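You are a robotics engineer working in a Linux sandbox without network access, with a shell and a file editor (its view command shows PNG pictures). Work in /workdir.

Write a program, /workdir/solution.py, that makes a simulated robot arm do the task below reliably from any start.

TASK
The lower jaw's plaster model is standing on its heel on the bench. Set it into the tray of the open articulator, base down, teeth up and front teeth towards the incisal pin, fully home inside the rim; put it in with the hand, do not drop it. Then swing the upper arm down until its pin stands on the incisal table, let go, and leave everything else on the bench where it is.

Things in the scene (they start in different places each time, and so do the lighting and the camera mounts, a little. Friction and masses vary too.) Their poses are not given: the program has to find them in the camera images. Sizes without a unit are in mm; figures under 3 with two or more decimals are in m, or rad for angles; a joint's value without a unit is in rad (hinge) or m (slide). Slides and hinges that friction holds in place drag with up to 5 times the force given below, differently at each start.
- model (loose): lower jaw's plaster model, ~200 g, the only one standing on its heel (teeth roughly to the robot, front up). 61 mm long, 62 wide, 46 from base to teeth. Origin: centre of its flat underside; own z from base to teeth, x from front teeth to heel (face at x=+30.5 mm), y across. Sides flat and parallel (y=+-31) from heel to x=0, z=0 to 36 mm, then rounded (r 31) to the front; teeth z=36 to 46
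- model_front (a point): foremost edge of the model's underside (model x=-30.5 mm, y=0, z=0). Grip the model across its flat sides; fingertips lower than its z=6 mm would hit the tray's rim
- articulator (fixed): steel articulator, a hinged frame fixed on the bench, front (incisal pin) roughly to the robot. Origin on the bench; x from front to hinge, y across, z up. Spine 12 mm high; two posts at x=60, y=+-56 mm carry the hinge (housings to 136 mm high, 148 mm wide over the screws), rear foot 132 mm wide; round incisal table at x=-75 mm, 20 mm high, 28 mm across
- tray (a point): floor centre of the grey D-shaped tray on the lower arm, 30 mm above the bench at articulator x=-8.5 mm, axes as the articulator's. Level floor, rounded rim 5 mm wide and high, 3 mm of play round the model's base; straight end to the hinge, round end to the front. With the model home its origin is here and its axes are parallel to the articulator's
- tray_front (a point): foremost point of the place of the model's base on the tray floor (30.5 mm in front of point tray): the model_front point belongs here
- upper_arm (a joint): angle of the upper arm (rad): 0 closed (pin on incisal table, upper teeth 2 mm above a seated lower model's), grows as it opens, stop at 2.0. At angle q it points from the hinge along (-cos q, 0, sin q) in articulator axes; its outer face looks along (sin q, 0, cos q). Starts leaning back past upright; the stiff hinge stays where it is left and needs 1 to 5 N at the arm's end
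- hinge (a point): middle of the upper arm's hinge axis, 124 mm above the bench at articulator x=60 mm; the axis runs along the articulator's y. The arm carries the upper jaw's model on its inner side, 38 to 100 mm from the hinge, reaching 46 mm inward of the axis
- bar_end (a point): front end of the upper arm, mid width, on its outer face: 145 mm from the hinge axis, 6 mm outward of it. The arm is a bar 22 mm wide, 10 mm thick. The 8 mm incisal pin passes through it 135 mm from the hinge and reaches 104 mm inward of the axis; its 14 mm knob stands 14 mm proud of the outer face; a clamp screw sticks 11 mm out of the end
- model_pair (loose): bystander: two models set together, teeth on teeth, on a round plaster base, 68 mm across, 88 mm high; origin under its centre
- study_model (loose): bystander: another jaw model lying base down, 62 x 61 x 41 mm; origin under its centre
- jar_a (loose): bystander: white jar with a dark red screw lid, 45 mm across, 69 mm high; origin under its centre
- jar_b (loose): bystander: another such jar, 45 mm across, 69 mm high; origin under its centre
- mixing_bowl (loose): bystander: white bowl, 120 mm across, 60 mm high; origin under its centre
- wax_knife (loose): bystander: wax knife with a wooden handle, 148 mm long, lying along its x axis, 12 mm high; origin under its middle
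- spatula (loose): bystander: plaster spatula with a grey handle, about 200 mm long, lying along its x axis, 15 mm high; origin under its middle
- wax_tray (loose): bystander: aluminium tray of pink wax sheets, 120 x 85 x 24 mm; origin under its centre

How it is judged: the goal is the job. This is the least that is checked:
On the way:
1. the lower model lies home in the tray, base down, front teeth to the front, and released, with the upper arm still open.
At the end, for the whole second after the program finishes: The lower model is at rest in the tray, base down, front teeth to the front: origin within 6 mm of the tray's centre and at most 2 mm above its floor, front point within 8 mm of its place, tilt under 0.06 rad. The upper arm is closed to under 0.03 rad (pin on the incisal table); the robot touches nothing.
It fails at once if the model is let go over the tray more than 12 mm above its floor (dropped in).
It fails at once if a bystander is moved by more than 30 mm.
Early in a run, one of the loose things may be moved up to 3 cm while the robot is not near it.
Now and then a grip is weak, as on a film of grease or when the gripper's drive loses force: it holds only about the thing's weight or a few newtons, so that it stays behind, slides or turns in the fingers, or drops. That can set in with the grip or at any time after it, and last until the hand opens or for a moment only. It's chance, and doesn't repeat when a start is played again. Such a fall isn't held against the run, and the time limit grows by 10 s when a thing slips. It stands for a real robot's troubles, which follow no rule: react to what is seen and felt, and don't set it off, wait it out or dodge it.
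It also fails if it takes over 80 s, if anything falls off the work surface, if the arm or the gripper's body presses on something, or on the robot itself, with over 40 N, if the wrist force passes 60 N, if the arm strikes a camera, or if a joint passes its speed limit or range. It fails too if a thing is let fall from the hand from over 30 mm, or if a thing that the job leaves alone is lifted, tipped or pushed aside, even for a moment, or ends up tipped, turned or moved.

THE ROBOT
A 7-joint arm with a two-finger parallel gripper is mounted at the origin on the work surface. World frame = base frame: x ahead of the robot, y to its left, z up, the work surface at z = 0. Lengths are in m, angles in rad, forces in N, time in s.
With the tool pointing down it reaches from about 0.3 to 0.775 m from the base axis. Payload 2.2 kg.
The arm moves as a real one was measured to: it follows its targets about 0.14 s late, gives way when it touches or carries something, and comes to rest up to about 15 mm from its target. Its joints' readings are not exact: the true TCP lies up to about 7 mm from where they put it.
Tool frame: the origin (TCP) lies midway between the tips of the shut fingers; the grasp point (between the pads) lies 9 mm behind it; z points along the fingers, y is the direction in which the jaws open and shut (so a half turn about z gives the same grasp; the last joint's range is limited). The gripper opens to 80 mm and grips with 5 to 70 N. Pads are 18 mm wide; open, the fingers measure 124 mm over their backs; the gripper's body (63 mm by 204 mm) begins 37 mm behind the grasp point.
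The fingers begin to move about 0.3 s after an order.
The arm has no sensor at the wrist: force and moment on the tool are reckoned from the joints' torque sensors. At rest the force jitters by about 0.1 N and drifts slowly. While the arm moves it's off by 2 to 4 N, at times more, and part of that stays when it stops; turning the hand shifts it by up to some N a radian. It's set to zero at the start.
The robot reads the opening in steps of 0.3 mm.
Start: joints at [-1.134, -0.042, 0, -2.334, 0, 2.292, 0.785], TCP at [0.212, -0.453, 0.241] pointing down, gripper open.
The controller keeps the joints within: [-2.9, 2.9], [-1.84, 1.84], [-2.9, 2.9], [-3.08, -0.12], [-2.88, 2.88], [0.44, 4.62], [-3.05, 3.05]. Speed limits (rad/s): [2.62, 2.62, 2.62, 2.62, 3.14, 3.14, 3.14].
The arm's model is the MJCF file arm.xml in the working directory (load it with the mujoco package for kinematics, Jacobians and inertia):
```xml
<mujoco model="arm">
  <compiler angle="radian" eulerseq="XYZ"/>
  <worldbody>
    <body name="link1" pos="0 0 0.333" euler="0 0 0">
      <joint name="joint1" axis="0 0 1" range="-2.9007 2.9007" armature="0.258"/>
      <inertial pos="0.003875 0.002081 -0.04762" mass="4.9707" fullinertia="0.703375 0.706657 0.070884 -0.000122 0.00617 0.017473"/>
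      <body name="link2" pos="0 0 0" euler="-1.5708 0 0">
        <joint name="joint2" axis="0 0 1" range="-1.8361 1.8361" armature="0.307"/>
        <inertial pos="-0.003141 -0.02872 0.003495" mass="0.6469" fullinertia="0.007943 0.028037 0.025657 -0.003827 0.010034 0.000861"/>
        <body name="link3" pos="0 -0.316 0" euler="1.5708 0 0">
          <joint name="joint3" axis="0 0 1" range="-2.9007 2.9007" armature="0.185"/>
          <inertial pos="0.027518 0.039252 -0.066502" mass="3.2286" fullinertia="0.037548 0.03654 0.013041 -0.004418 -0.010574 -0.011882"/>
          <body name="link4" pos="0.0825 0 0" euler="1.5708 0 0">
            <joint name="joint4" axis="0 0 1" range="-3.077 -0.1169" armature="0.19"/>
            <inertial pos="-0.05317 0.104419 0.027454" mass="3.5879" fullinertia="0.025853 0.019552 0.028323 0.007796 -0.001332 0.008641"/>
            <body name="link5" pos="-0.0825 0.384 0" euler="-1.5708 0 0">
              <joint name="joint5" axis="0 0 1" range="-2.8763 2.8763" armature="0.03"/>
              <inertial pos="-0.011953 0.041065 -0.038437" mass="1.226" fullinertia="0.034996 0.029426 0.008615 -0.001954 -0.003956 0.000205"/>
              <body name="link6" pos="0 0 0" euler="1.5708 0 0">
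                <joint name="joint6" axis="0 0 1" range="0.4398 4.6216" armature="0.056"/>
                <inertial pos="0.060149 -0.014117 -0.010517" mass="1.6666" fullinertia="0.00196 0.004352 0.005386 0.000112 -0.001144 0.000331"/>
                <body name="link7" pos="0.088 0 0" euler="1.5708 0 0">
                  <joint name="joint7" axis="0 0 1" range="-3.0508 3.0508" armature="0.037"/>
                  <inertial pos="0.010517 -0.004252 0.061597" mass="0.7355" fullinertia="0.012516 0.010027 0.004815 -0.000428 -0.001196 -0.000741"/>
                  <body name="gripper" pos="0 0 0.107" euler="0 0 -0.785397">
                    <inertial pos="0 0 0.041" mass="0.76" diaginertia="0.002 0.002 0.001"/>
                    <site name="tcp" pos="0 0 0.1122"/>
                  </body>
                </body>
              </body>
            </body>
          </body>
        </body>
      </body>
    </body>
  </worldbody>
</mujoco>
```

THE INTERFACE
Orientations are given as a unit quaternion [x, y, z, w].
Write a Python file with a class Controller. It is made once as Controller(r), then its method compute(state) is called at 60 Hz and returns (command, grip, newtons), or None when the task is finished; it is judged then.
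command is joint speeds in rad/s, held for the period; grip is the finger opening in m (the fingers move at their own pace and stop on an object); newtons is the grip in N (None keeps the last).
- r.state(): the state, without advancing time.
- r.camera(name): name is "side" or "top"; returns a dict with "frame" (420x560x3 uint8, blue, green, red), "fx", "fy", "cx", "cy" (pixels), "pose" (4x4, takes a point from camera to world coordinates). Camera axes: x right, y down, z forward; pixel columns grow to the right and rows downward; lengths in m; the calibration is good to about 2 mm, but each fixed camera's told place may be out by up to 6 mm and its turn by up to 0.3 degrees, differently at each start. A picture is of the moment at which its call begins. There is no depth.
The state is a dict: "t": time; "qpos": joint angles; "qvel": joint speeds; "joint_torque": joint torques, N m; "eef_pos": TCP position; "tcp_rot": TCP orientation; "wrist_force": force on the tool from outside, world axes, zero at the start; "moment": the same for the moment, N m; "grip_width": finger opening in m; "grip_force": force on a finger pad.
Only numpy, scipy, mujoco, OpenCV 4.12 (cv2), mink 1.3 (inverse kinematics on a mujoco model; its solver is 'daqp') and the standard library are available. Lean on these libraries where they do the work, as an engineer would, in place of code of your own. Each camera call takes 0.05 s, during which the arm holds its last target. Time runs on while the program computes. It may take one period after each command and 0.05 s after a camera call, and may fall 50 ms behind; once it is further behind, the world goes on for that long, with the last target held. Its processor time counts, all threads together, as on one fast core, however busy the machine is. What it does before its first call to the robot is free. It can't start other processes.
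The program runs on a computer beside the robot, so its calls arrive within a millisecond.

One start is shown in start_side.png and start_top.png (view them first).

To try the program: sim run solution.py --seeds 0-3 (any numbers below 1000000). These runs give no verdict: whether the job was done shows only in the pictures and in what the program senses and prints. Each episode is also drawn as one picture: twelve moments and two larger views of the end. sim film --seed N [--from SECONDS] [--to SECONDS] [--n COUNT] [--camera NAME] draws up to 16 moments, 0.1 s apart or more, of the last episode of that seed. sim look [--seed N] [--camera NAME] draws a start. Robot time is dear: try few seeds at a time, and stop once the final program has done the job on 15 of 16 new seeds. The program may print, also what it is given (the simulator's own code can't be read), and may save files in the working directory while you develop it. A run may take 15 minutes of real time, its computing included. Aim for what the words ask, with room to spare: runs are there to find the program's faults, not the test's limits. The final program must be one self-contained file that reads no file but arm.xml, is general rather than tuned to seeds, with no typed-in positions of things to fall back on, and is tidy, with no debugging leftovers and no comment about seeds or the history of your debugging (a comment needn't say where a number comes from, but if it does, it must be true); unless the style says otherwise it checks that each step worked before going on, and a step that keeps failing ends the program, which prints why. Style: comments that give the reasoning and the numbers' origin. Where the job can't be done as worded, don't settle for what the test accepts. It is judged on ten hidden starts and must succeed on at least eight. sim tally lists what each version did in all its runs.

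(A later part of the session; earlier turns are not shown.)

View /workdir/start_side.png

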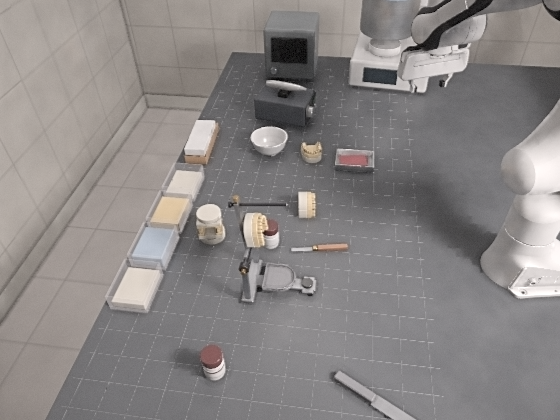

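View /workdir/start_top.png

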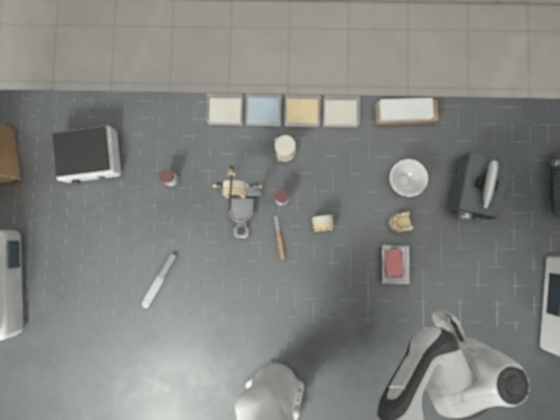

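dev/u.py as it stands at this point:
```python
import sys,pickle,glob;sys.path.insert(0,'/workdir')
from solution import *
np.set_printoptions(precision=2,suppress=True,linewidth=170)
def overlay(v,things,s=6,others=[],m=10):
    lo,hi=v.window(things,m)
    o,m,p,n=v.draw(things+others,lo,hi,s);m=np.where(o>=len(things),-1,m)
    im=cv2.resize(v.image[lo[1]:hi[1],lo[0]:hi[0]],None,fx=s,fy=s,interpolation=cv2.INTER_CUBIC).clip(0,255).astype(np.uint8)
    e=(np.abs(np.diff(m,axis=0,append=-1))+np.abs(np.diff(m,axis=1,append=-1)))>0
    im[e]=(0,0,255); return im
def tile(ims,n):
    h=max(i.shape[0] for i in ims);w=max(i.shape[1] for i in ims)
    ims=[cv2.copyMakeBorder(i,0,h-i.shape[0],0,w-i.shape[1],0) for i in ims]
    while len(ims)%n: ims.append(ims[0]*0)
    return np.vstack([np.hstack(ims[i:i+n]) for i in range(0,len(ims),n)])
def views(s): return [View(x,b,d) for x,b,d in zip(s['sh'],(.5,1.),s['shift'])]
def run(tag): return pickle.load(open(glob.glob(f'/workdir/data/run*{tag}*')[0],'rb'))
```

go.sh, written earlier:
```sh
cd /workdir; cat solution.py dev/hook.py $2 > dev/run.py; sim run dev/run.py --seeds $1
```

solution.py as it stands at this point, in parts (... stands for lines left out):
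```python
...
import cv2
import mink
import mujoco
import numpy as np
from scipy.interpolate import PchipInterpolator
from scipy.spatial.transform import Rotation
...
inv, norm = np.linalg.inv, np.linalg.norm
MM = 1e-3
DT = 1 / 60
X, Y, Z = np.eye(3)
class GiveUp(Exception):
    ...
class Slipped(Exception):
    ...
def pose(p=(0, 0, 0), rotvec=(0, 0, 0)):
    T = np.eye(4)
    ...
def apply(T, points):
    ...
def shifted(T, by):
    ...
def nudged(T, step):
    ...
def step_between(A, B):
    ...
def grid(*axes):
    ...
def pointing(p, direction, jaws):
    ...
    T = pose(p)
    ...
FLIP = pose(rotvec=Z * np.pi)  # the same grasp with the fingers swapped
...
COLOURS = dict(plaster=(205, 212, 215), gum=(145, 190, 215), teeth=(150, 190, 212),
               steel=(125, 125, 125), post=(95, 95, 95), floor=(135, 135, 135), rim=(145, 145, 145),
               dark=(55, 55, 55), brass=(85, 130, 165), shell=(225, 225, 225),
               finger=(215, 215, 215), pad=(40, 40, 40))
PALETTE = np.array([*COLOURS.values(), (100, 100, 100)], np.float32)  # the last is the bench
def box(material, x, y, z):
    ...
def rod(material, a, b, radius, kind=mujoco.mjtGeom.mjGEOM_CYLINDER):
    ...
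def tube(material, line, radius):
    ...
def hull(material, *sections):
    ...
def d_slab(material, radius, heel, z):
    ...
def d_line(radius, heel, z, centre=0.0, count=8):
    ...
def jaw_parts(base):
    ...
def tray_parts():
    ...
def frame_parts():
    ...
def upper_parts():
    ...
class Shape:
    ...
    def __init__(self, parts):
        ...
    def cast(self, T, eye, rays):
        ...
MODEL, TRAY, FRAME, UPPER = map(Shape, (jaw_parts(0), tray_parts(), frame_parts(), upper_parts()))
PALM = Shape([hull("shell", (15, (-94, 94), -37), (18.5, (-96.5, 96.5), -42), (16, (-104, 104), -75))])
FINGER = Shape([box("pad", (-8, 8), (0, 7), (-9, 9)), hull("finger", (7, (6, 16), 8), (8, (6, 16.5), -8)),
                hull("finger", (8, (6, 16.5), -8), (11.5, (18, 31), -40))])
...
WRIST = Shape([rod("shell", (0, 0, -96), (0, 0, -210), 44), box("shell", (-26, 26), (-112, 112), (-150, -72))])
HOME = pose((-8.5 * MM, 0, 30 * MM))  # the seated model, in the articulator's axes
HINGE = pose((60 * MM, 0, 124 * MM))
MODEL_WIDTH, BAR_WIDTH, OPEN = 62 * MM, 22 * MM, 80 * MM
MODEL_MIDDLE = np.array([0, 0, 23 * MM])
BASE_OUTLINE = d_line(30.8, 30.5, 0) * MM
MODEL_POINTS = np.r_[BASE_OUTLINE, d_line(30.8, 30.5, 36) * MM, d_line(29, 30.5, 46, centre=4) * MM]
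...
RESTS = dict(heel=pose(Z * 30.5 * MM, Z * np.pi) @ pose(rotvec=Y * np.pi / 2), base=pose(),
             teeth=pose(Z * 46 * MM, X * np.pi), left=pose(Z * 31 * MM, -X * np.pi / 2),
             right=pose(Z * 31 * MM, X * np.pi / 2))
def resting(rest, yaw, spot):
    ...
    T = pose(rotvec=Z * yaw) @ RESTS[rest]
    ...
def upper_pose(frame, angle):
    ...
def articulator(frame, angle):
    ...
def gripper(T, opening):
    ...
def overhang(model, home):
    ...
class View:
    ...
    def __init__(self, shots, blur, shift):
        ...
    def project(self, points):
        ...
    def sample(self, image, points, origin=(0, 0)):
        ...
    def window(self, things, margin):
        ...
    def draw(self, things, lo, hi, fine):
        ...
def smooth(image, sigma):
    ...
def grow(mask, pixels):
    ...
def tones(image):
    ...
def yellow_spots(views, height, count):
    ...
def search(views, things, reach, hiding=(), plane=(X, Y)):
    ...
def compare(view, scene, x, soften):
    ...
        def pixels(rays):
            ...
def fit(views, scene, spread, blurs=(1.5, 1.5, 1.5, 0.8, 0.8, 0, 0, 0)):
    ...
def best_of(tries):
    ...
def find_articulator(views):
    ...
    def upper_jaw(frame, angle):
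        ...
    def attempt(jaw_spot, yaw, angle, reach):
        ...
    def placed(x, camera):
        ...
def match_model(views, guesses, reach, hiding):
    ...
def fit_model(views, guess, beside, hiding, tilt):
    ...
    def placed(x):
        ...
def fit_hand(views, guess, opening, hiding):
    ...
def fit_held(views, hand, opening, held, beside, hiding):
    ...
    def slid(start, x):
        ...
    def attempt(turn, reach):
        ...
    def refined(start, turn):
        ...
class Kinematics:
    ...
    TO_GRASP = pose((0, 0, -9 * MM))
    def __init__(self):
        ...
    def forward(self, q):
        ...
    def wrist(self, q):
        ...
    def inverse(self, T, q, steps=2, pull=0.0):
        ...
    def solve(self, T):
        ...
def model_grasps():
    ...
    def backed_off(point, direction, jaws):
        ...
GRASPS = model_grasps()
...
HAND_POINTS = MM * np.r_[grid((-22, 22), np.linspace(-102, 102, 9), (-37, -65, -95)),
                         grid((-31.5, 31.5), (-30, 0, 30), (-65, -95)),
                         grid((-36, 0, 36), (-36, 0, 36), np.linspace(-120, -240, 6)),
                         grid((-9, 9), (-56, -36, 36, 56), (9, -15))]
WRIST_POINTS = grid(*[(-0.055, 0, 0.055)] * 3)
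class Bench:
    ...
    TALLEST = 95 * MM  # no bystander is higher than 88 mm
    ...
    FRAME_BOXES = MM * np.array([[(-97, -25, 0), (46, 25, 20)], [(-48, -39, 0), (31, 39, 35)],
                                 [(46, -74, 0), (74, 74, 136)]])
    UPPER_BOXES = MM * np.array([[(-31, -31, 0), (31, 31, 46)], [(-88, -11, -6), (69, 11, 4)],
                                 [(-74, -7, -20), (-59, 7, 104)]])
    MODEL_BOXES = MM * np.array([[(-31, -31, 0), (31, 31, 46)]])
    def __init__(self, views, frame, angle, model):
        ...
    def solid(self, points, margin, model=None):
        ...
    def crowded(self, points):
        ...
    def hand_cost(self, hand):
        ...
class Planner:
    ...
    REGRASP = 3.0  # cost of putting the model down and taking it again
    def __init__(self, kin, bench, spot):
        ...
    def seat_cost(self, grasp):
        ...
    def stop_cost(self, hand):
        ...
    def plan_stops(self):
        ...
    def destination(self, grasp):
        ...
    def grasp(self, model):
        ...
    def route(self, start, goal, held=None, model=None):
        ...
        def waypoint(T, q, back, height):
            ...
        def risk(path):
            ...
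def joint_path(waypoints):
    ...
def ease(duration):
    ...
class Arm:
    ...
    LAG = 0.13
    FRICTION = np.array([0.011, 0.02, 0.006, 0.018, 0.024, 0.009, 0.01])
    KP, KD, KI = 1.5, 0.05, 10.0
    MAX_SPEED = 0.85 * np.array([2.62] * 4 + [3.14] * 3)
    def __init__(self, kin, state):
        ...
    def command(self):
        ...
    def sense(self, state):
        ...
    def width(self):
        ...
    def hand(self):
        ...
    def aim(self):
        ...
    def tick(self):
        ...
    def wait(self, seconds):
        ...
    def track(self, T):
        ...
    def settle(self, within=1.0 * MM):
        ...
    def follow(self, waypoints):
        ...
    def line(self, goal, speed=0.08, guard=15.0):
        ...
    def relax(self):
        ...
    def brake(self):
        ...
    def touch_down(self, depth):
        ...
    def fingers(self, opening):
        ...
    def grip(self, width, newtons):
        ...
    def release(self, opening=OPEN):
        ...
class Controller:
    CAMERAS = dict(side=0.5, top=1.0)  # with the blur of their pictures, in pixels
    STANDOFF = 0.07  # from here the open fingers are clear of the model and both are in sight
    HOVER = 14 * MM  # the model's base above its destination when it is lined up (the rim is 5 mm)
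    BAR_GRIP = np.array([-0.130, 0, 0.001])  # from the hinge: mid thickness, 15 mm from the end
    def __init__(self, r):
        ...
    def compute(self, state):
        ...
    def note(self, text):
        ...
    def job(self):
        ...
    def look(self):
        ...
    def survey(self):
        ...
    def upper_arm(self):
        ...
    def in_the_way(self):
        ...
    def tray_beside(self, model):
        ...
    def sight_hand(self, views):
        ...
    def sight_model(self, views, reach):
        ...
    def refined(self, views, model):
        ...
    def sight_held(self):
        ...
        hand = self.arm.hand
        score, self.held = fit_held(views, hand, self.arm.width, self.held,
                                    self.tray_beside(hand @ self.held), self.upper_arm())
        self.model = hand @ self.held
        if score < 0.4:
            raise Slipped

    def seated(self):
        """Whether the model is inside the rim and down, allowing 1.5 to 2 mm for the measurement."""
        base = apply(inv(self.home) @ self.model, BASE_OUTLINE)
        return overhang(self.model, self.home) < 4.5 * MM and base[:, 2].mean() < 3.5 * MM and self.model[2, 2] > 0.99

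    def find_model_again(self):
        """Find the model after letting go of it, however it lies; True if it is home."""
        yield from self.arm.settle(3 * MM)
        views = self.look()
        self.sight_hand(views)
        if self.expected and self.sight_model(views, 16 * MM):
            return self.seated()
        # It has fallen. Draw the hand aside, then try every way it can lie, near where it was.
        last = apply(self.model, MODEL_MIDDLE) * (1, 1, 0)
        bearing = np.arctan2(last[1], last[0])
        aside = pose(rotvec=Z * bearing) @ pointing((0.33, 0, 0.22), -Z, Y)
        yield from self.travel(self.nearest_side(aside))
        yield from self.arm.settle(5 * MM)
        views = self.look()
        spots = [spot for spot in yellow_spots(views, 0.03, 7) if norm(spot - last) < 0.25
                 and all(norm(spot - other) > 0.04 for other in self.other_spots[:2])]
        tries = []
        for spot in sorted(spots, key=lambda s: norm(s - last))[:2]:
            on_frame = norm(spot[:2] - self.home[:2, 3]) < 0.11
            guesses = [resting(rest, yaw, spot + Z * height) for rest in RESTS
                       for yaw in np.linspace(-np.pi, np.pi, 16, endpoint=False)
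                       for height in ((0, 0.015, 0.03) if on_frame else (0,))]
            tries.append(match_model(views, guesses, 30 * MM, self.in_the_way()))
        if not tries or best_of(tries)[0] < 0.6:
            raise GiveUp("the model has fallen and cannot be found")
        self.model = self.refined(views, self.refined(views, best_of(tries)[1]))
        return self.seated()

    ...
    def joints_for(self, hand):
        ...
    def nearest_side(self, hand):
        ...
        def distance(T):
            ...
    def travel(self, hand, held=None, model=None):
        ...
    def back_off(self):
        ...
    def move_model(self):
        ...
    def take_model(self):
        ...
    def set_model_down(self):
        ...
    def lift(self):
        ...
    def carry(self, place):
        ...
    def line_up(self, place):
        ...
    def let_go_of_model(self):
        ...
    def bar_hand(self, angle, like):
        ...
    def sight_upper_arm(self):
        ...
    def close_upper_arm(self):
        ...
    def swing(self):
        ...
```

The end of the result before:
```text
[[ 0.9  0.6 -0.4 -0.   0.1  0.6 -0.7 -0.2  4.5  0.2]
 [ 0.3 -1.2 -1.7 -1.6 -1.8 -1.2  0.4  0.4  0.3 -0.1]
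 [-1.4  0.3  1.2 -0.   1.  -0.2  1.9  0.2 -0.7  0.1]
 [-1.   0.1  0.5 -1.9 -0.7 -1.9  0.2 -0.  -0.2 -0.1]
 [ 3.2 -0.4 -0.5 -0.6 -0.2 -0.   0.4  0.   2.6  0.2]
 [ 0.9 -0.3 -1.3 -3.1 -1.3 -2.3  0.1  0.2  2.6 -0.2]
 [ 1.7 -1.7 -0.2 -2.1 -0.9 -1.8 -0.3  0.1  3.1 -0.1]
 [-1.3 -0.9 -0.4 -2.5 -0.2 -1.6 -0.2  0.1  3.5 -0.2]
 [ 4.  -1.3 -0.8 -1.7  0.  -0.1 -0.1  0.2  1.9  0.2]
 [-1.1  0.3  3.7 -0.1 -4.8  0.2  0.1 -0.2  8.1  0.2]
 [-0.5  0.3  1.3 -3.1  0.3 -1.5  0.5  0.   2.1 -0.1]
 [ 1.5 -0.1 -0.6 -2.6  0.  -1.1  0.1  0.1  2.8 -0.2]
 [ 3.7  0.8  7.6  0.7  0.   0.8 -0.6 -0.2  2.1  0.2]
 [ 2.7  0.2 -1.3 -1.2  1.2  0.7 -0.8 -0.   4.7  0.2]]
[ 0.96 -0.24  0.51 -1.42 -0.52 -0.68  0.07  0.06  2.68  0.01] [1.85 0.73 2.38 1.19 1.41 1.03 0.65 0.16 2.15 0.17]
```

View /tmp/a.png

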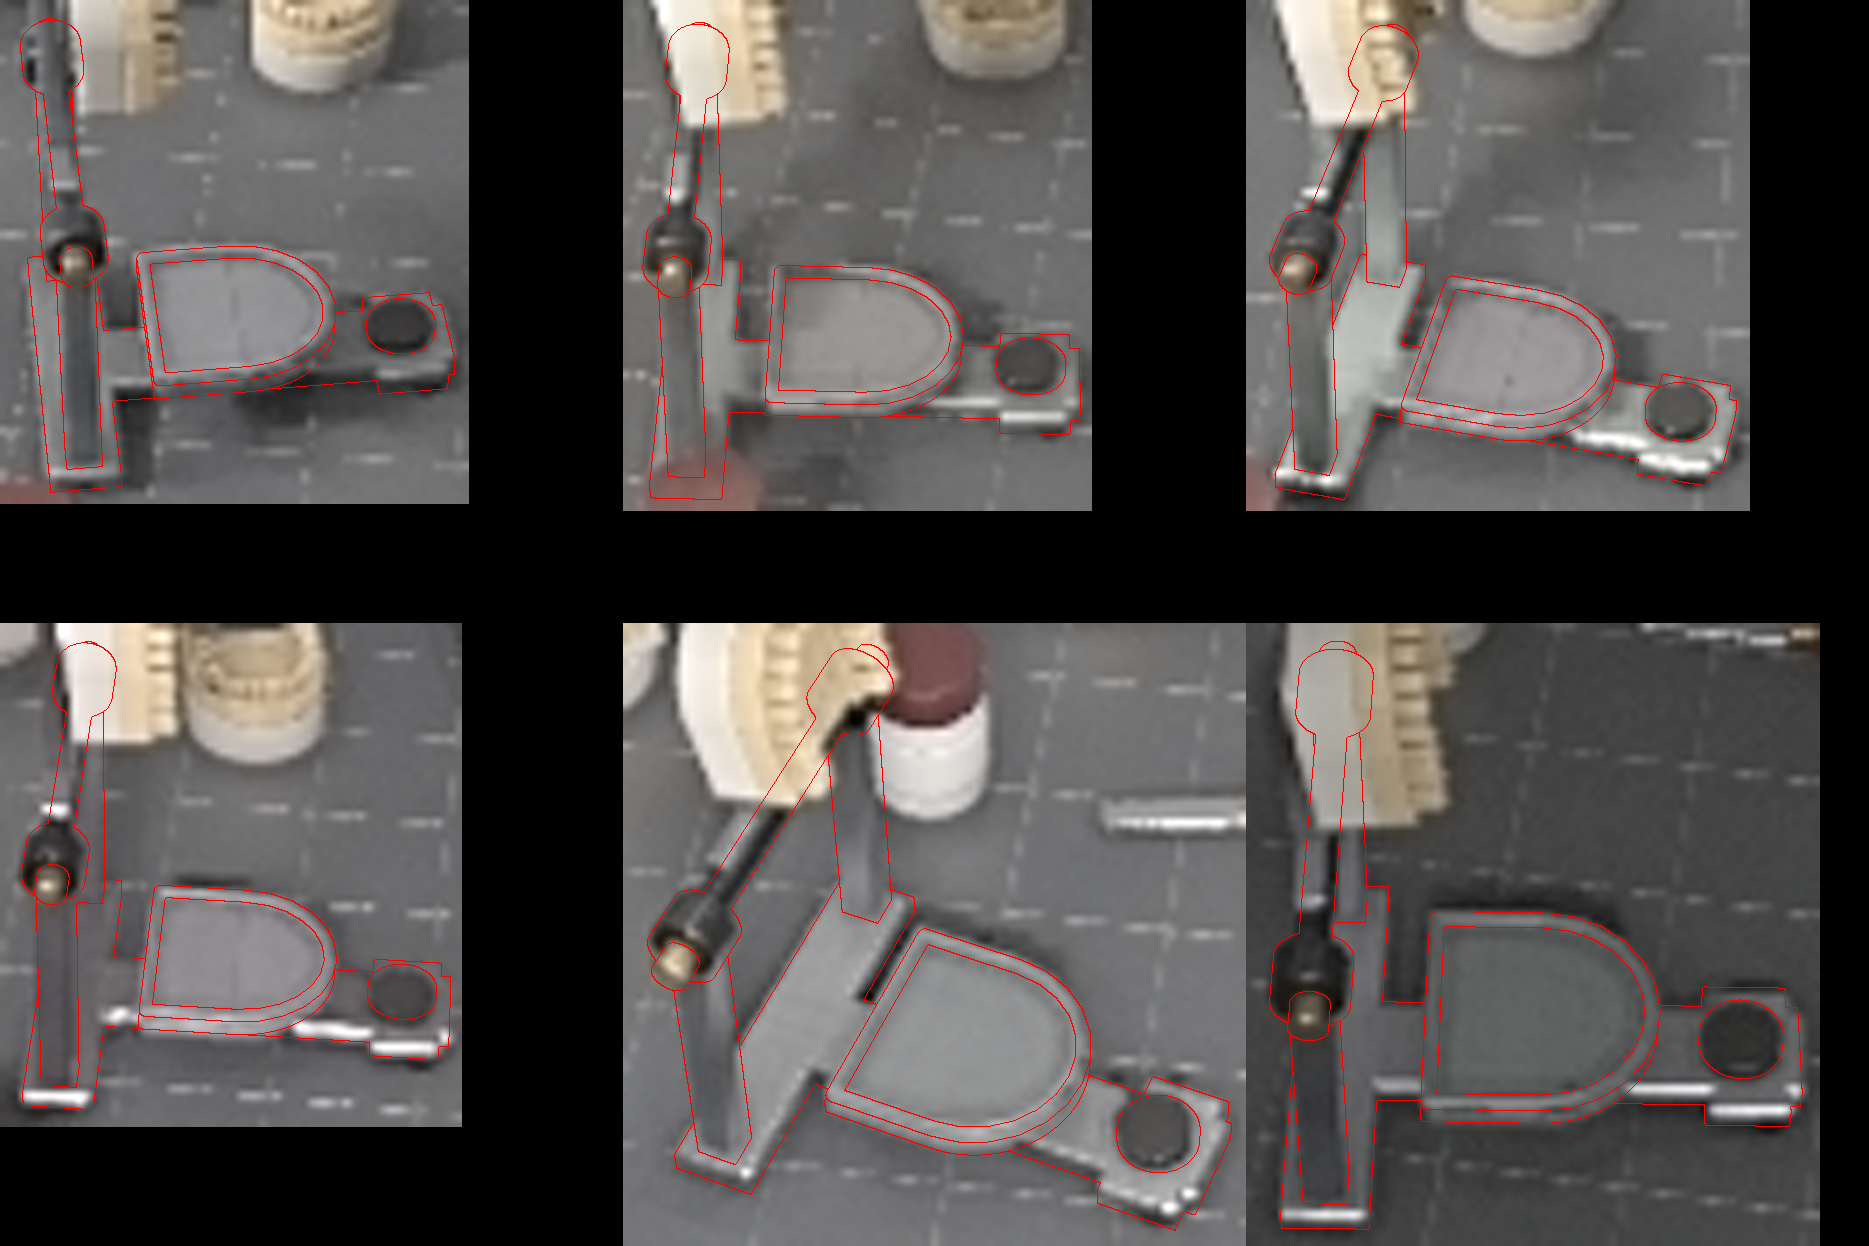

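```bash
cd /workdir; python - <<'E'
s=open('solution.py').read()
a=s.index('    def seated(');b=s.index('    def find_model_again')
s=s[:a]+'''    def seated(self):
        """Whether the model, which rests on something, is inside the rim.

        To lie on the rim's crest it must be 5.5 mm out of place, and its place is measured to
        about 1 mm. Its height is only good to about 3 mm, so that is just a coarse check.
        """
        return (overhang(self.model, self.home) < 4.3 * MM and self.model[2, 2] > np.cos(0.15)
                and self.model[2, 3] - self.home[2, 3] < 8 * MM)

'''+s[b:]
open('solution.py','w').write(s)
E
bash dev/go.sh 1-3
```

```text
seed 1: ran (63.01 s, 4.62 s of it while the program computed)
  peaks (forces smoothed over 0.04 s; joint_speed as a share of its limit): {'wrist_N': 22.35, 'joint_speed': 0.78}
  printed:
          [0.0] match_model 0.88
          [0.0] fit_model [574.1 200.   35. ]
          [5.9] fit_hand [-3.6  3.6 -2.5] total [-3.6  3.6 -2.5] track d [1.3 0.1 1.3] [ 0.1 -0.1  0.1]
          [5.9] match_model 0.88
          [5.9] fit_model rel [122.4 335.4   5.4] [-208.9   26.5  208.7] over 334.3
          [7.3] fit_hand [ 0.8 -0.3 -1.3] total [-2.8  3.3 -3.8] track d [-0.7  1.5 -1.1] [-0.1  0.1  0.4]
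          [7.3] match_model 0.86
          [7.3] fit_model rel [122.4 335.4   5.3] [-208.8   26.7  208.5] over 334.2
          [17.0] fit_hand [0.2 4.4 3.6] total [-2.6  7.7 -0.2] track d [ 0.9 -0.2 -2.8] [ 0.3  0.  -0.2]
          [17.0] fit_held 0.84 d [0.8 0.  6.2] [0. 0. 0.] grasp [-0.1  0.  32.7] rel [-34.2   4.   29.8] [ 0.3 -0.  -0.2] over 34.1
          [19.1] fit_hand [-0.4  0.1 -1.2] total [-3.   7.7 -1.4] track d [ 0.5 -0.7  0.3] [ 0.1 -0.3 -0. ]
          [19.1] fit_held 0.82 d [-1.2  0.  -0.7] [0. 0. 0.] grasp [-0.4  0.  31.3] rel [ 0.3 -0.6 14.5] [ 0.  -0.3 -0. ] over 0.4
          [21.2] fit_hand [ 0.6 -0.4 -0.3] total [-2.5  7.4 -1.7] track d [0.3 0.3 1.1] [ 0.  -0.5  0.2]
          [21.2] fit_held 0.85 d [-1.1  0.  -1.7] [0. 0. 0.] grasp [-0.   0.  29.3] rel [ 0.6 -0.2  3.8] [-0.1 -0.5  0.2] over 0.6
          [23.8] fit_hand [0.4 0.2 0.6] total [-2.   7.5 -1.2] track d [-2.   0.4  1.2] [-0.3  0.3 -0.1]
          [23.8] match_model 0.88
          [23.8] fit_model rel [-1.7 -0.3  2.4] [2.4 2.  6.1] over 1.5
     23.8 s  the model is home
          [27.3] fit_hand [0.6 2.4 1.6] total [-1.4  9.9  0.5] track d [ 0.7 -0.7 -1.7] [-0.2  0.2  0.1]
     38.4 s  the upper arm stands at 0.038 rad
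          [40.0] fit_hand [1.8 0.2 4.8] total [ 0.4 10.1  5.2] track d [-1.1  0.4 -1.5] [ 0.1  0.4 -0.2]
     46.3 s  the upper arm stands at 0.038 rad
          [47.5] fit_hand [1.2 1.2 3. ] total [ 1.6 11.2  8.2] track d [0.1 0.4 0.1] [0.  0.  0.1]
     53.7 s  the upper arm stands at 0.036 rad
          [55.0] fit_hand [1.8 2.1 1. ] total [ 3.3 13.3  9.2] track d [-0.1  0.1  0. ] [ 0.  0. -0.]
     61.2 s  the upper arm stands at 0.045 rad
    Stopped: the upper arm could not be closed.
    data/run1799225023.7.pk
seed 2: ran (38.8 s, 5.68 s of it while the program computed)
  peaks (forces smoothed over 0.04 s; joint_speed as a share of its limit): {'wrist_N': 23.65, 'joint_speed': 0.78}
  printed:
          [0.0] match_model 0.90
          [0.0] fit_model [ 586.  -139.4   30.3]
          [4.6] fit_hand [ 1.9  5.7 -2.1] total [ 1.9  5.7 -2.1] track d [ 0.9 -0.6  1.5] [-0.3 -0.3  0.2]
          [4.6] match_model 0.89
          [4.6] fit_model rel [ 101.9 -262.2   -0.1] [-221.6    1.1  221.6] over 262.0
          [13.5] fit_hand [ 1.1 -2.5 -2.9] total [ 3.1  3.2 -5. ] track d [ 0.7 -1.3  1.3] [-0.1 -0.2  0. ]
          [13.5] fit_held 0.79 d [ 2.3  0.  -2.7] [ 0. -0.  0.] grasp [ 7.1  0.  27.3] rel [-40.9  -3.4  32.6] [-0.  -0.3  0. ] over 40.7
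          [15.9] fit_hand [-0.8  1.6  1.8] total [ 2.3  4.7 -3.3] track d [ 0.7  0.6 -0.3] [-0.  -0.3 -0.1]
          [15.9] fit_held 0.80 d [0.4 0.  0.9] [ 0. -0.  0.] grasp [ 6.7  0.  28.2] rel [-0.   2.1 14.5] [ 0.  -0.3 -0.1] over 1.9
          [17.3] fit_hand [0.4 0.9 0.6] total [ 2.6  5.7 -2.7] track d [-0.6 -0.7  0.2] [-0.1  0.2  0.2]
          [17.3] fit_held 0.79 d [ 0.2  0.  -0.2] [0. 0. 0.] grasp [ 7.   0.  28.2] rel [-0.6  0.1 14.8] [-0.1  0.1  0.2] over 0.4
          [19.4] fit_hand [-0.1 -0.3 -0.1] total [ 2.5  5.4 -2.8] track d [0.6 0.3 2.1] [-0.1 -0.6  0. ]
          [19.4] fit_held 0.78 d [0.1 0.  0.4] [ 0. -0.  0.] grasp [ 6.8  0.  28.6] rel [0.8 0.1 1.3] [ 0.1 -0.6  0. ] over 0.8
          [22.3] fit_hand [ 0.2 -0.8 -0.6] total [ 2.7  4.6 -3.4] track d [-2.2 -0.5  1.8] [0.3 0.2 0.1]
          [22.3] match_model 0.79
          [22.3] fit_model rel [1.2 0.8 2.6] [ 1.8 -5.1  0.8] over 1.4
     22.3 s  the model is home
          [26.1] fit_hand [-1.6  5.7  5.5] total [ 1.1 10.2  2.1] track d [ 0.5  0.4 -1.9] [ 0.   0.5 -0.1]
     37.1 s  the upper arm stands at -0.030 rad
     37.1 s  the upper arm is closed
    data/run1799224974.9.pk
seed 3: ran (40.0 s, 4.07 s of it while the program computed)
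  peaks (forces smoothed over 0.04 s; joint_speed as a share of its limit): {'wrist_N': 23.45, 'joint_speed': 0.78}
  printed:
          [0.0] match_model 0.87
          [0.0] fit_model [548.  137.8  29.9]
          [5.6] fit_hand [-0.7 -1.6 -5.9] total [-0.7 -1.6 -5.9] track d [0.8 1.8 0.2] [ 0.3 -0.2  0.3]
          [5.6] match_model 0.89
          [5.6] fit_model rel [ 44.6 297.   -0.2] [-211.    22.6  210.9] over 296.1
          [7.2] fit_hand [ 1.1  0.7 -0.4] total [ 0.4 -0.9 -6.3] track d [-1.8  0.1 -0.5] [-0.2  0.3  0.1]
          [7.2] match_model 0.88
          [7.2] fit_model rel [ 44.7 297.   -0.3] [-211.1   22.4  211. ] over 296.1
          [16.3] fit_hand [ 0.3 -0.5  1.1] total [ 0.7 -1.4 -5.2] track d [-0.2  1.6 -0.7] [0.1 0.2 0. ]
          [16.3] fit_held 0.78 d [-1.1  0.   0.3] [ 0. -0.  0.] grasp [ 2.9  0.  27.4] rel [-38.9   1.1  34.9] [0.1 0.2 0. ] over 38.7
          [18.5] fit_hand [-0.8  1.6  1.6] total [-0.1  0.2 -3.6] track d [ 0.8 -0.5 -0. ] [-0.  -0.3  0.1]
          [18.5] fit_held 0.68 d [1.5 0.  2. ] [0. 0. 0.] grasp [ 2.5  0.  29.9] rel [ 0.5  1.1 13.1] [-0.1 -0.3  0.1] over 1.0
          [20.9] fit_hand [ 0.3 -0.5 -0.4] total [ 0.2 -0.3 -4. ] track d [ 0.4 -0.   2.9] [-0.2 -0.6  0.1]
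          [20.9] fit_held 0.70 d [-0.6  0.  -0.7] [0. 0. 0.] grasp [ 2.6  0.  29. ] rel [ 0.8 -0.6  0.7] [-0.2 -0.6  0.1] over 0.8
          [23.5] fit_hand [ 0.9 -0.5 -0.4] total [ 1.2 -0.8 -4.4] track d [-1.9  1.2  2. ] [-0.2  0.2  0. ]
          [23.5] match_model 0.79
          [23.5] fit_model rel [-0.3 -0.8  0.1] [2.  1.6 2. ] over 0.6
     23.5 s  the model is home
          [27.1] fit_hand [1.8 3.2 3.8] total [ 3.   2.5 -0.6] track d [ 0.3 -0.1 -1.9] [0.1 0.6 0.1]
     38.2 s  the upper arm stands at -0.023 rad
     38.2 s  the upper arm is closed
    data/run1799224970.5.pk
seed 1 drawn, picture: /workdir/pics/film_24_1.png
seed 2 drawn, picture: /workdir/pics/film_24_2.png
seed 3 drawn, picture: /workdir/pics/film_24_3.png
3 run
```

View /workdir/pics/film_24_1.png

```bash
cd /workdir/dev; cat > v7.py <<'E'
from u import *
K=Kinematics();ims=[]
for tag in sys.argv[1:]:
    L=run(tag);F=L['frame']
    for l in L['log'][::12]:
        st=l[0]
        if 18<st['grip_width']*1e3<27 and st['t']<38:
            p=apply(inv(F@HINGE),K.forward(st['qpos'])[:3,3]+l[3]);r=apply(inv(F@HINGE),K.forward(l[2])[:3,3]+l[3])
            print(f"{st['t']:.1f} ang {np.arctan2(p[2],-p[0]):.3f} ref {np.arctan2(r[2],-r[0]):.3f} r {np.hypot(p[0],p[2])*1e3:.1f} y {p[1]*1e3:.1f} w {st['grip_width']*1e3:.1f}",st['wrist_force']@F[:3,:3])
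    S=[s for s in L['shots'] if s['t']>24]
    s=S[0];ims.append(overlay(views(s)[0],gripper(s['hand'],s['w'])+[(UPPER,upper_pose(F,s['angle']))],4))
    s=S[1];ims.append(overlay(views(s)[0],[(UPPER,upper_pose(F,0)),(MODEL,s['model'])],8));ims.append(overlay(views(s)[1],[(UPPER,upper_pose(F,0))],8))
cv2.imwrite('/tmp/a.png',tile(ims,3))
E
python v7.py 5023.7 4974.9 4970.5
```

View /tmp/a.png

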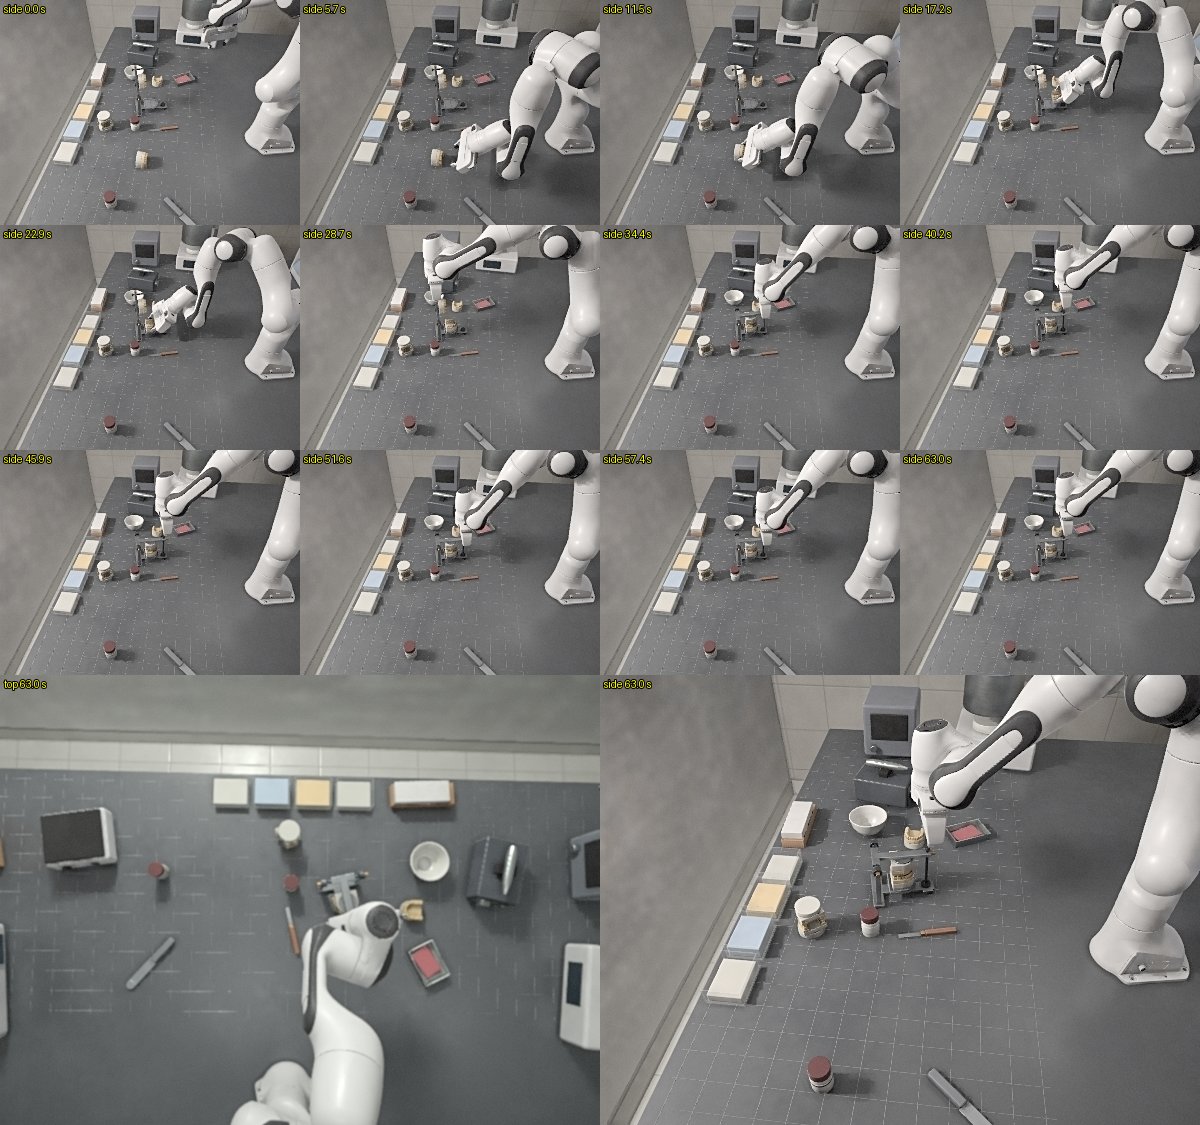

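```text
30.1 ang 1.606 ref 1.611 r 130.1 y 3.6 w 21.8 [-6.48 11.59 -0.12]
30.3 ang 1.606 ref 1.609 r 130.1 y 3.7 w 21.8 [-8.56  9.08  1.34]
30.5 ang 1.607 ref 1.606 r 130.1 y 3.8 w 21.8 [-8.94  7.44  1.16]
30.7 ang 1.606 ref 1.581 r 130.1 y 3.8 w 21.8 [-4.24  7.02 -0.45]
30.9 ang 1.585 ref 1.516 r 130.0 y 3.7 w 21.8 [ 2.67  7.76 -1.76]
31.1 ang 1.512 ref 1.414 r 129.8 y 3.6 w 21.8 [ 5.29  8.63 -1.86]
31.3 ang 1.395 ref 1.304 r 129.8 y 3.6 w 21.8 [ 4.73  7.12 -0.45]
31.5 ang 1.289 ref 1.195 r 129.7 y 3.6 w 21.8 [4.46 7.36 0.93]
31.7 ang 1.181 ref 1.085 r 129.5 y 3.6 w 21.8 [3.87 9.36 1.72]
31.9 ang 1.072 ref 0.975 r 129.4 y 3.6 w 21.5 [3.46 9.67 3.83]
32.1 ang 0.964 ref 0.866 r 129.2 y 3.5 w 21.5 [2.55 8.82 5.59]
32.3 ang 0.854 ref 0.756 r 128.9 y 3.5 w 21.5 [1.79 8.39 7.99]
32.5 ang 0.729 ref 0.646 r 128.6 y 3.5 w 21.5 [-1.33  9.65 10.32]
32.7 ang 0.587 ref 0.537 r 128.4 y 3.6 w 21.5 [0.13 5.65 9.21]
32.9 ang 0.471 ref 0.427 r 128.3 y 3.5 w 21.5 [-0.34  4.31  9.24]
33.1 ang 0.360 ref 0.321 r 128.2 y 3.4 w 21.5 [-1.82  4.26  9.26]
33.3 ang 0.275 ref 0.242 r 128.1 y 3.4 w 21.5 [-1.82  4.01 10.51]
33.5 ang 0.220 ref 0.184 r 128.1 y 3.3 w 21.5 [-2.92  4.92  9.94]
33.7 ang 0.179 ref 0.141 r 128.0 y 3.3 w 21.5 [-3.95  4.09 10.31]
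33.9 ang 0.152 ref 0.109 r 128.0 y 3.3 w 21.5 [-5.18  4.59 10.34]
34.1 ang 0.131 ref 0.085 r 127.9 y 3.3 w 21.5 [-5.39  4.24 10.8 ]
34.3 ang 0.114 ref 0.065 r 127.9 y 3.3 w 21.5 [-6.14  4.27 11.29]
34.5 ang 0.094 ref 0.045 r 127.9 y 3.2 w 21.5 [-7.01  3.92 11.56]
34.7 ang 0.073 ref 0.025 r 127.9 y 3.2 w 21.5 [-7.48  4.61 11.84]
34.9 ang 0.053 ref 0.005 r 127.9 y 3.2 w 21.5 [-7.09  4.55 11.24]
35.1 ang 0.033 ref -0.015 r 127.8 y 3.2 w 21.5 [-7.54  4.86 12.05]
35.3 ang 0.013 ref -0.035 r 127.8 y 3.2 w 21.5 [-8.11  5.22 11.96]
35.5 ang 0.002 ref -0.055 r 127.8 y 3.1 w 21.5 [-11.77   7.31  18.4 ]
35.7 ang 0.001 ref -0.075 r 127.9 y 3.1 w 21.5 [-12.61   8.    21.32]
35.9 ang 0.002 ref -0.031 r 127.8 y 3.1 w 21.5 [-11.61   7.6   15.74]
36.1 ang 0.004 ref 0.001 r 127.7 y 3.0 w 21.5 [-9.85  6.45  5.78]
36.3 ang 0.004 ref 0.001 r 127.7 y 3.0 w 21.5 [-9.94  6.42  5.89]
29.1 ang 1.740 ref 1.745 r 130.0 y 5.6 w 21.8 [-4.16  7.73  0.02]
29.3 ang 1.740 ref 1.743 r 130.0 y 5.7 w 21.8 [-3.41  5.99  0.27]
29.5 ang 1.740 ref 1.739 r 130.0 y 5.9 w 21.8 [-1.46  1.82 -0.21]
29.7 ang 1.739 ref 1.711 r 130.1 y 6.1 w 21.8 [ 0.2  -1.07 -2.05]
29.9 ang 1.716 ref 1.643 r 130.0 y 6.2 w 21.8 [ 6.08 -1.87 -4.  ]
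30.1 ang 1.643 ref 1.539 r 129.9 y 6.2 w 21.8 [10.08 -1.78 -3.66]
30.3 ang 1.525 ref 1.429 r 129.9 y 6.3 w 21.8 [ 9.26 -1.39 -1.94]
30.5 ang 1.418 ref 1.319 r 129.8 y 6.3 w 21.8 [ 9.23 -2.14 -0.98]
30.7 ang 1.311 ref 1.209 r 129.7 y 6.4 w 21.8 [ 9.63 -1.73  0.36]
30.9 ang 1.203 ref 1.099 r 129.5 y 6.4 w 21.8 [ 9.53 -1.86  2.28]
31.1 ang 1.095 ref 0.990 r 129.3 y 6.5 w 21.8 [ 9.63 -0.96  4.11]
31.3 ang 0.987 ref 0.880 r 129.0 y 6.5 w 21.8 [ 8.07 -0.72  5.28]
31.5 ang 0.877 ref 0.771 r 128.7 y 6.5 w 21.8 [ 7.12 -0.99  7.29]
31.7 ang 0.758 ref 0.661 r 128.2 y 6.6 w 21.8 [ 4.33 -1.15 10.54]
31.9 ang 0.617 ref 0.552 r 127.7 y 6.5 w 21.8 [6.64 2.71 7.76]
32.1 ang 0.496 ref 0.442 r 127.2 y 6.6 w 21.8 [5.39 2.06 8.34]
32.3 ang 0.391 ref 0.333 r 126.7 y 6.6 w 21.8 [5.75 2.78 9.05]
32.5 ang 0.293 ref 0.246 r 126.2 y 6.6 w 21.8 [ 2.89  1.91 10.33]
32.7 ang 0.234 ref 0.184 r 125.9 y 6.6 w 21.8 [ 3.36  2.13 10.73]
32.9 ang 0.189 ref 0.137 r 125.6 y 6.6 w 21.8 [ 2.64  2.82 11.48]
33.1 ang 0.158 ref 0.102 r 125.4 y 6.6 w 21.8 [ 1.71  2.33 12.36]
33.3 ang 0.135 ref 0.076 r 125.2 y 6.6 w 21.8 [ 0.44  0.8  11.86]
33.5 ang 0.117 ref 0.056 r 125.1 y 6.6 w 21.8 [-0.04  1.16 11.4 ]
33.7 ang 0.098 ref 0.036 r 125.0 y 6.7 w 21.8 [-0.31  0.69 11.91]
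33.9 ang 0.077 ref 0.016 r 124.9 y 6.7 w 21.8 [-0.25  0.44 12.13]
34.1 ang 0.057 ref -0.004 r 124.7 y 6.7 w 21.8 [ 0.79  0.05 11.72]
34.3 ang 0.053 ref -0.024 r 124.7 y 6.7 w 21.8 [-2.58 -1.7  18.29]
34.5 ang 0.052 ref -0.040 r 124.7 y 6.7 w 21.8 [-4.99 -2.68 23.98]
34.7 ang 0.055 ref 0.045 r 124.5 y 6.8 w 21.8 [-3.63 -1.63  7.86]
34.9 ang 0.056 ref 0.052 r 124.4 y 6.8 w 21.8 [-4.53 -2.11  4.37]
35.1 ang 0.056 ref 0.052 r 124.4 y 6.9 w 22.1 [-2.52 -2.02  1.37]
29.8 ang 1.625 ref 1.629 r 130.1 y 3.7 w 21.8 [-3.58 -4.28 -2.18]
30.0 ang 1.625 ref 1.629 r 130.0 y 3.5 w 21.8 [-0.99  1.09  0.62]
30.2 ang 1.625 ref 1.625 r 130.0 y 3.6 w 21.8 [-1.67 -0.51  0.83]
30.4 ang 1.624 ref 1.606 r 130.0 y 3.6 w 21.8 [ 2.69 -1.83 -1.71]
30.6 ang 1.609 ref 1.548 r 129.9 y 3.6 w 21.8 [ 7.8  -0.28 -3.46]
30.8 ang 1.549 ref 1.451 r 129.8 y 3.6 w 21.8 [11.75  0.11 -2.58]
31.0 ang 1.433 ref 1.341 r 129.8 y 3.8 w 21.8 [11.13  0.48 -2.01]
31.2 ang 1.325 ref 1.231 r 129.7 y 3.9 w 21.8 [12.03  0.2  -0.26]
31.4 ang 1.217 ref 1.121 r 129.6 y 4.1 w 21.8 [10.6   0.99  0.85]
31.6 ang 1.109 ref 1.012 r 129.5 y 4.2 w 21.8 [9.93 0.27 2.75]
31.8 ang 1.000 ref 0.902 r 129.3 y 4.3 w 21.8 [9.28 0.25 4.56]
32.0 ang 0.891 ref 0.792 r 129.2 y 4.5 w 21.8 [8.94 2.38 5.72]
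32.2 ang 0.776 ref 0.683 r 129.0 y 4.6 w 21.8 [6.27 2.13 7.29]
32.4 ang 0.636 ref 0.573 r 128.8 y 4.7 w 21.5 [ 6.81 -1.2   6.51]
32.6 ang 0.501 ref 0.464 r 128.7 y 4.8 w 21.5 [ 4.99 -1.99  7.17]
32.8 ang 0.393 ref 0.354 r 128.7 y 4.9 w 21.5 [ 5.96 -2.16  8.61]
33.0 ang 0.295 ref 0.266 r 128.7 y 4.9 w 21.5 [ 4.9  -1.1   8.96]
33.2 ang 0.234 ref 0.203 r 128.7 y 4.9 w 21.5 [ 4.38 -1.49  8.34]
33.4 ang 0.189 ref 0.157 r 128.7 y 4.9 w 21.5 [ 3.01 -2.92  8.61]
33.6 ang 0.158 ref 0.122 r 128.7 y 4.9 w 21.5 [ 1.46 -2.08  8.44]
33.8 ang 0.135 ref 0.096 r 128.7 y 4.9 w 21.5 [ 0.85 -1.37  8.13]
34.0 ang 0.118 ref 0.075 r 128.7 y 4.8 w 21.5 [-0.19 -0.83  8.44]
34.2 ang 0.099 ref 0.055 r 128.7 y 4.8 w 21.5 [ 0.46 -0.78  8.9 ]
34.4 ang 0.078 ref 0.035 r 128.7 y 4.8 w 21.5 [-0.14 -0.29  9.07]
34.6 ang 0.058 ref 0.015 r 128.7 y 4.8 w 21.5 [-0.11 -0.35  8.36]
34.8 ang 0.038 ref -0.005 r 128.7 y 4.8 w 21.5 [ 0.01 -0.31  8.92]
35.0 ang 0.018 ref -0.025 r 128.7 y 4.8 w 21.5 [-1.03 -1.12  8.34]
35.2 ang -0.002 ref -0.044 r 128.7 y 4.7 w 21.5 [-0.83 -0.2   8.92]
35.4 ang -0.007 ref -0.064 r 128.7 y 4.7 w 21.5 [-5.1   1.07 15.85]
35.6 ang -0.007 ref -0.080 r 128.7 y 4.7 w 21.5 [-7.47  1.72 20.94]
35.8 ang -0.005 ref -0.013 r 128.6 y 4.7 w 21.5 [-3.3  -0.04  7.56]
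36.0 ang -0.005 ref -0.007 r 128.5 y 4.7 w 21.5 [-2.6  -0.83  3.81]
36.2 ang -0.005 ref -0.007 r 128.5 y 4.7 w 22.1 [-0.24 -2.84  0.9 ]
```

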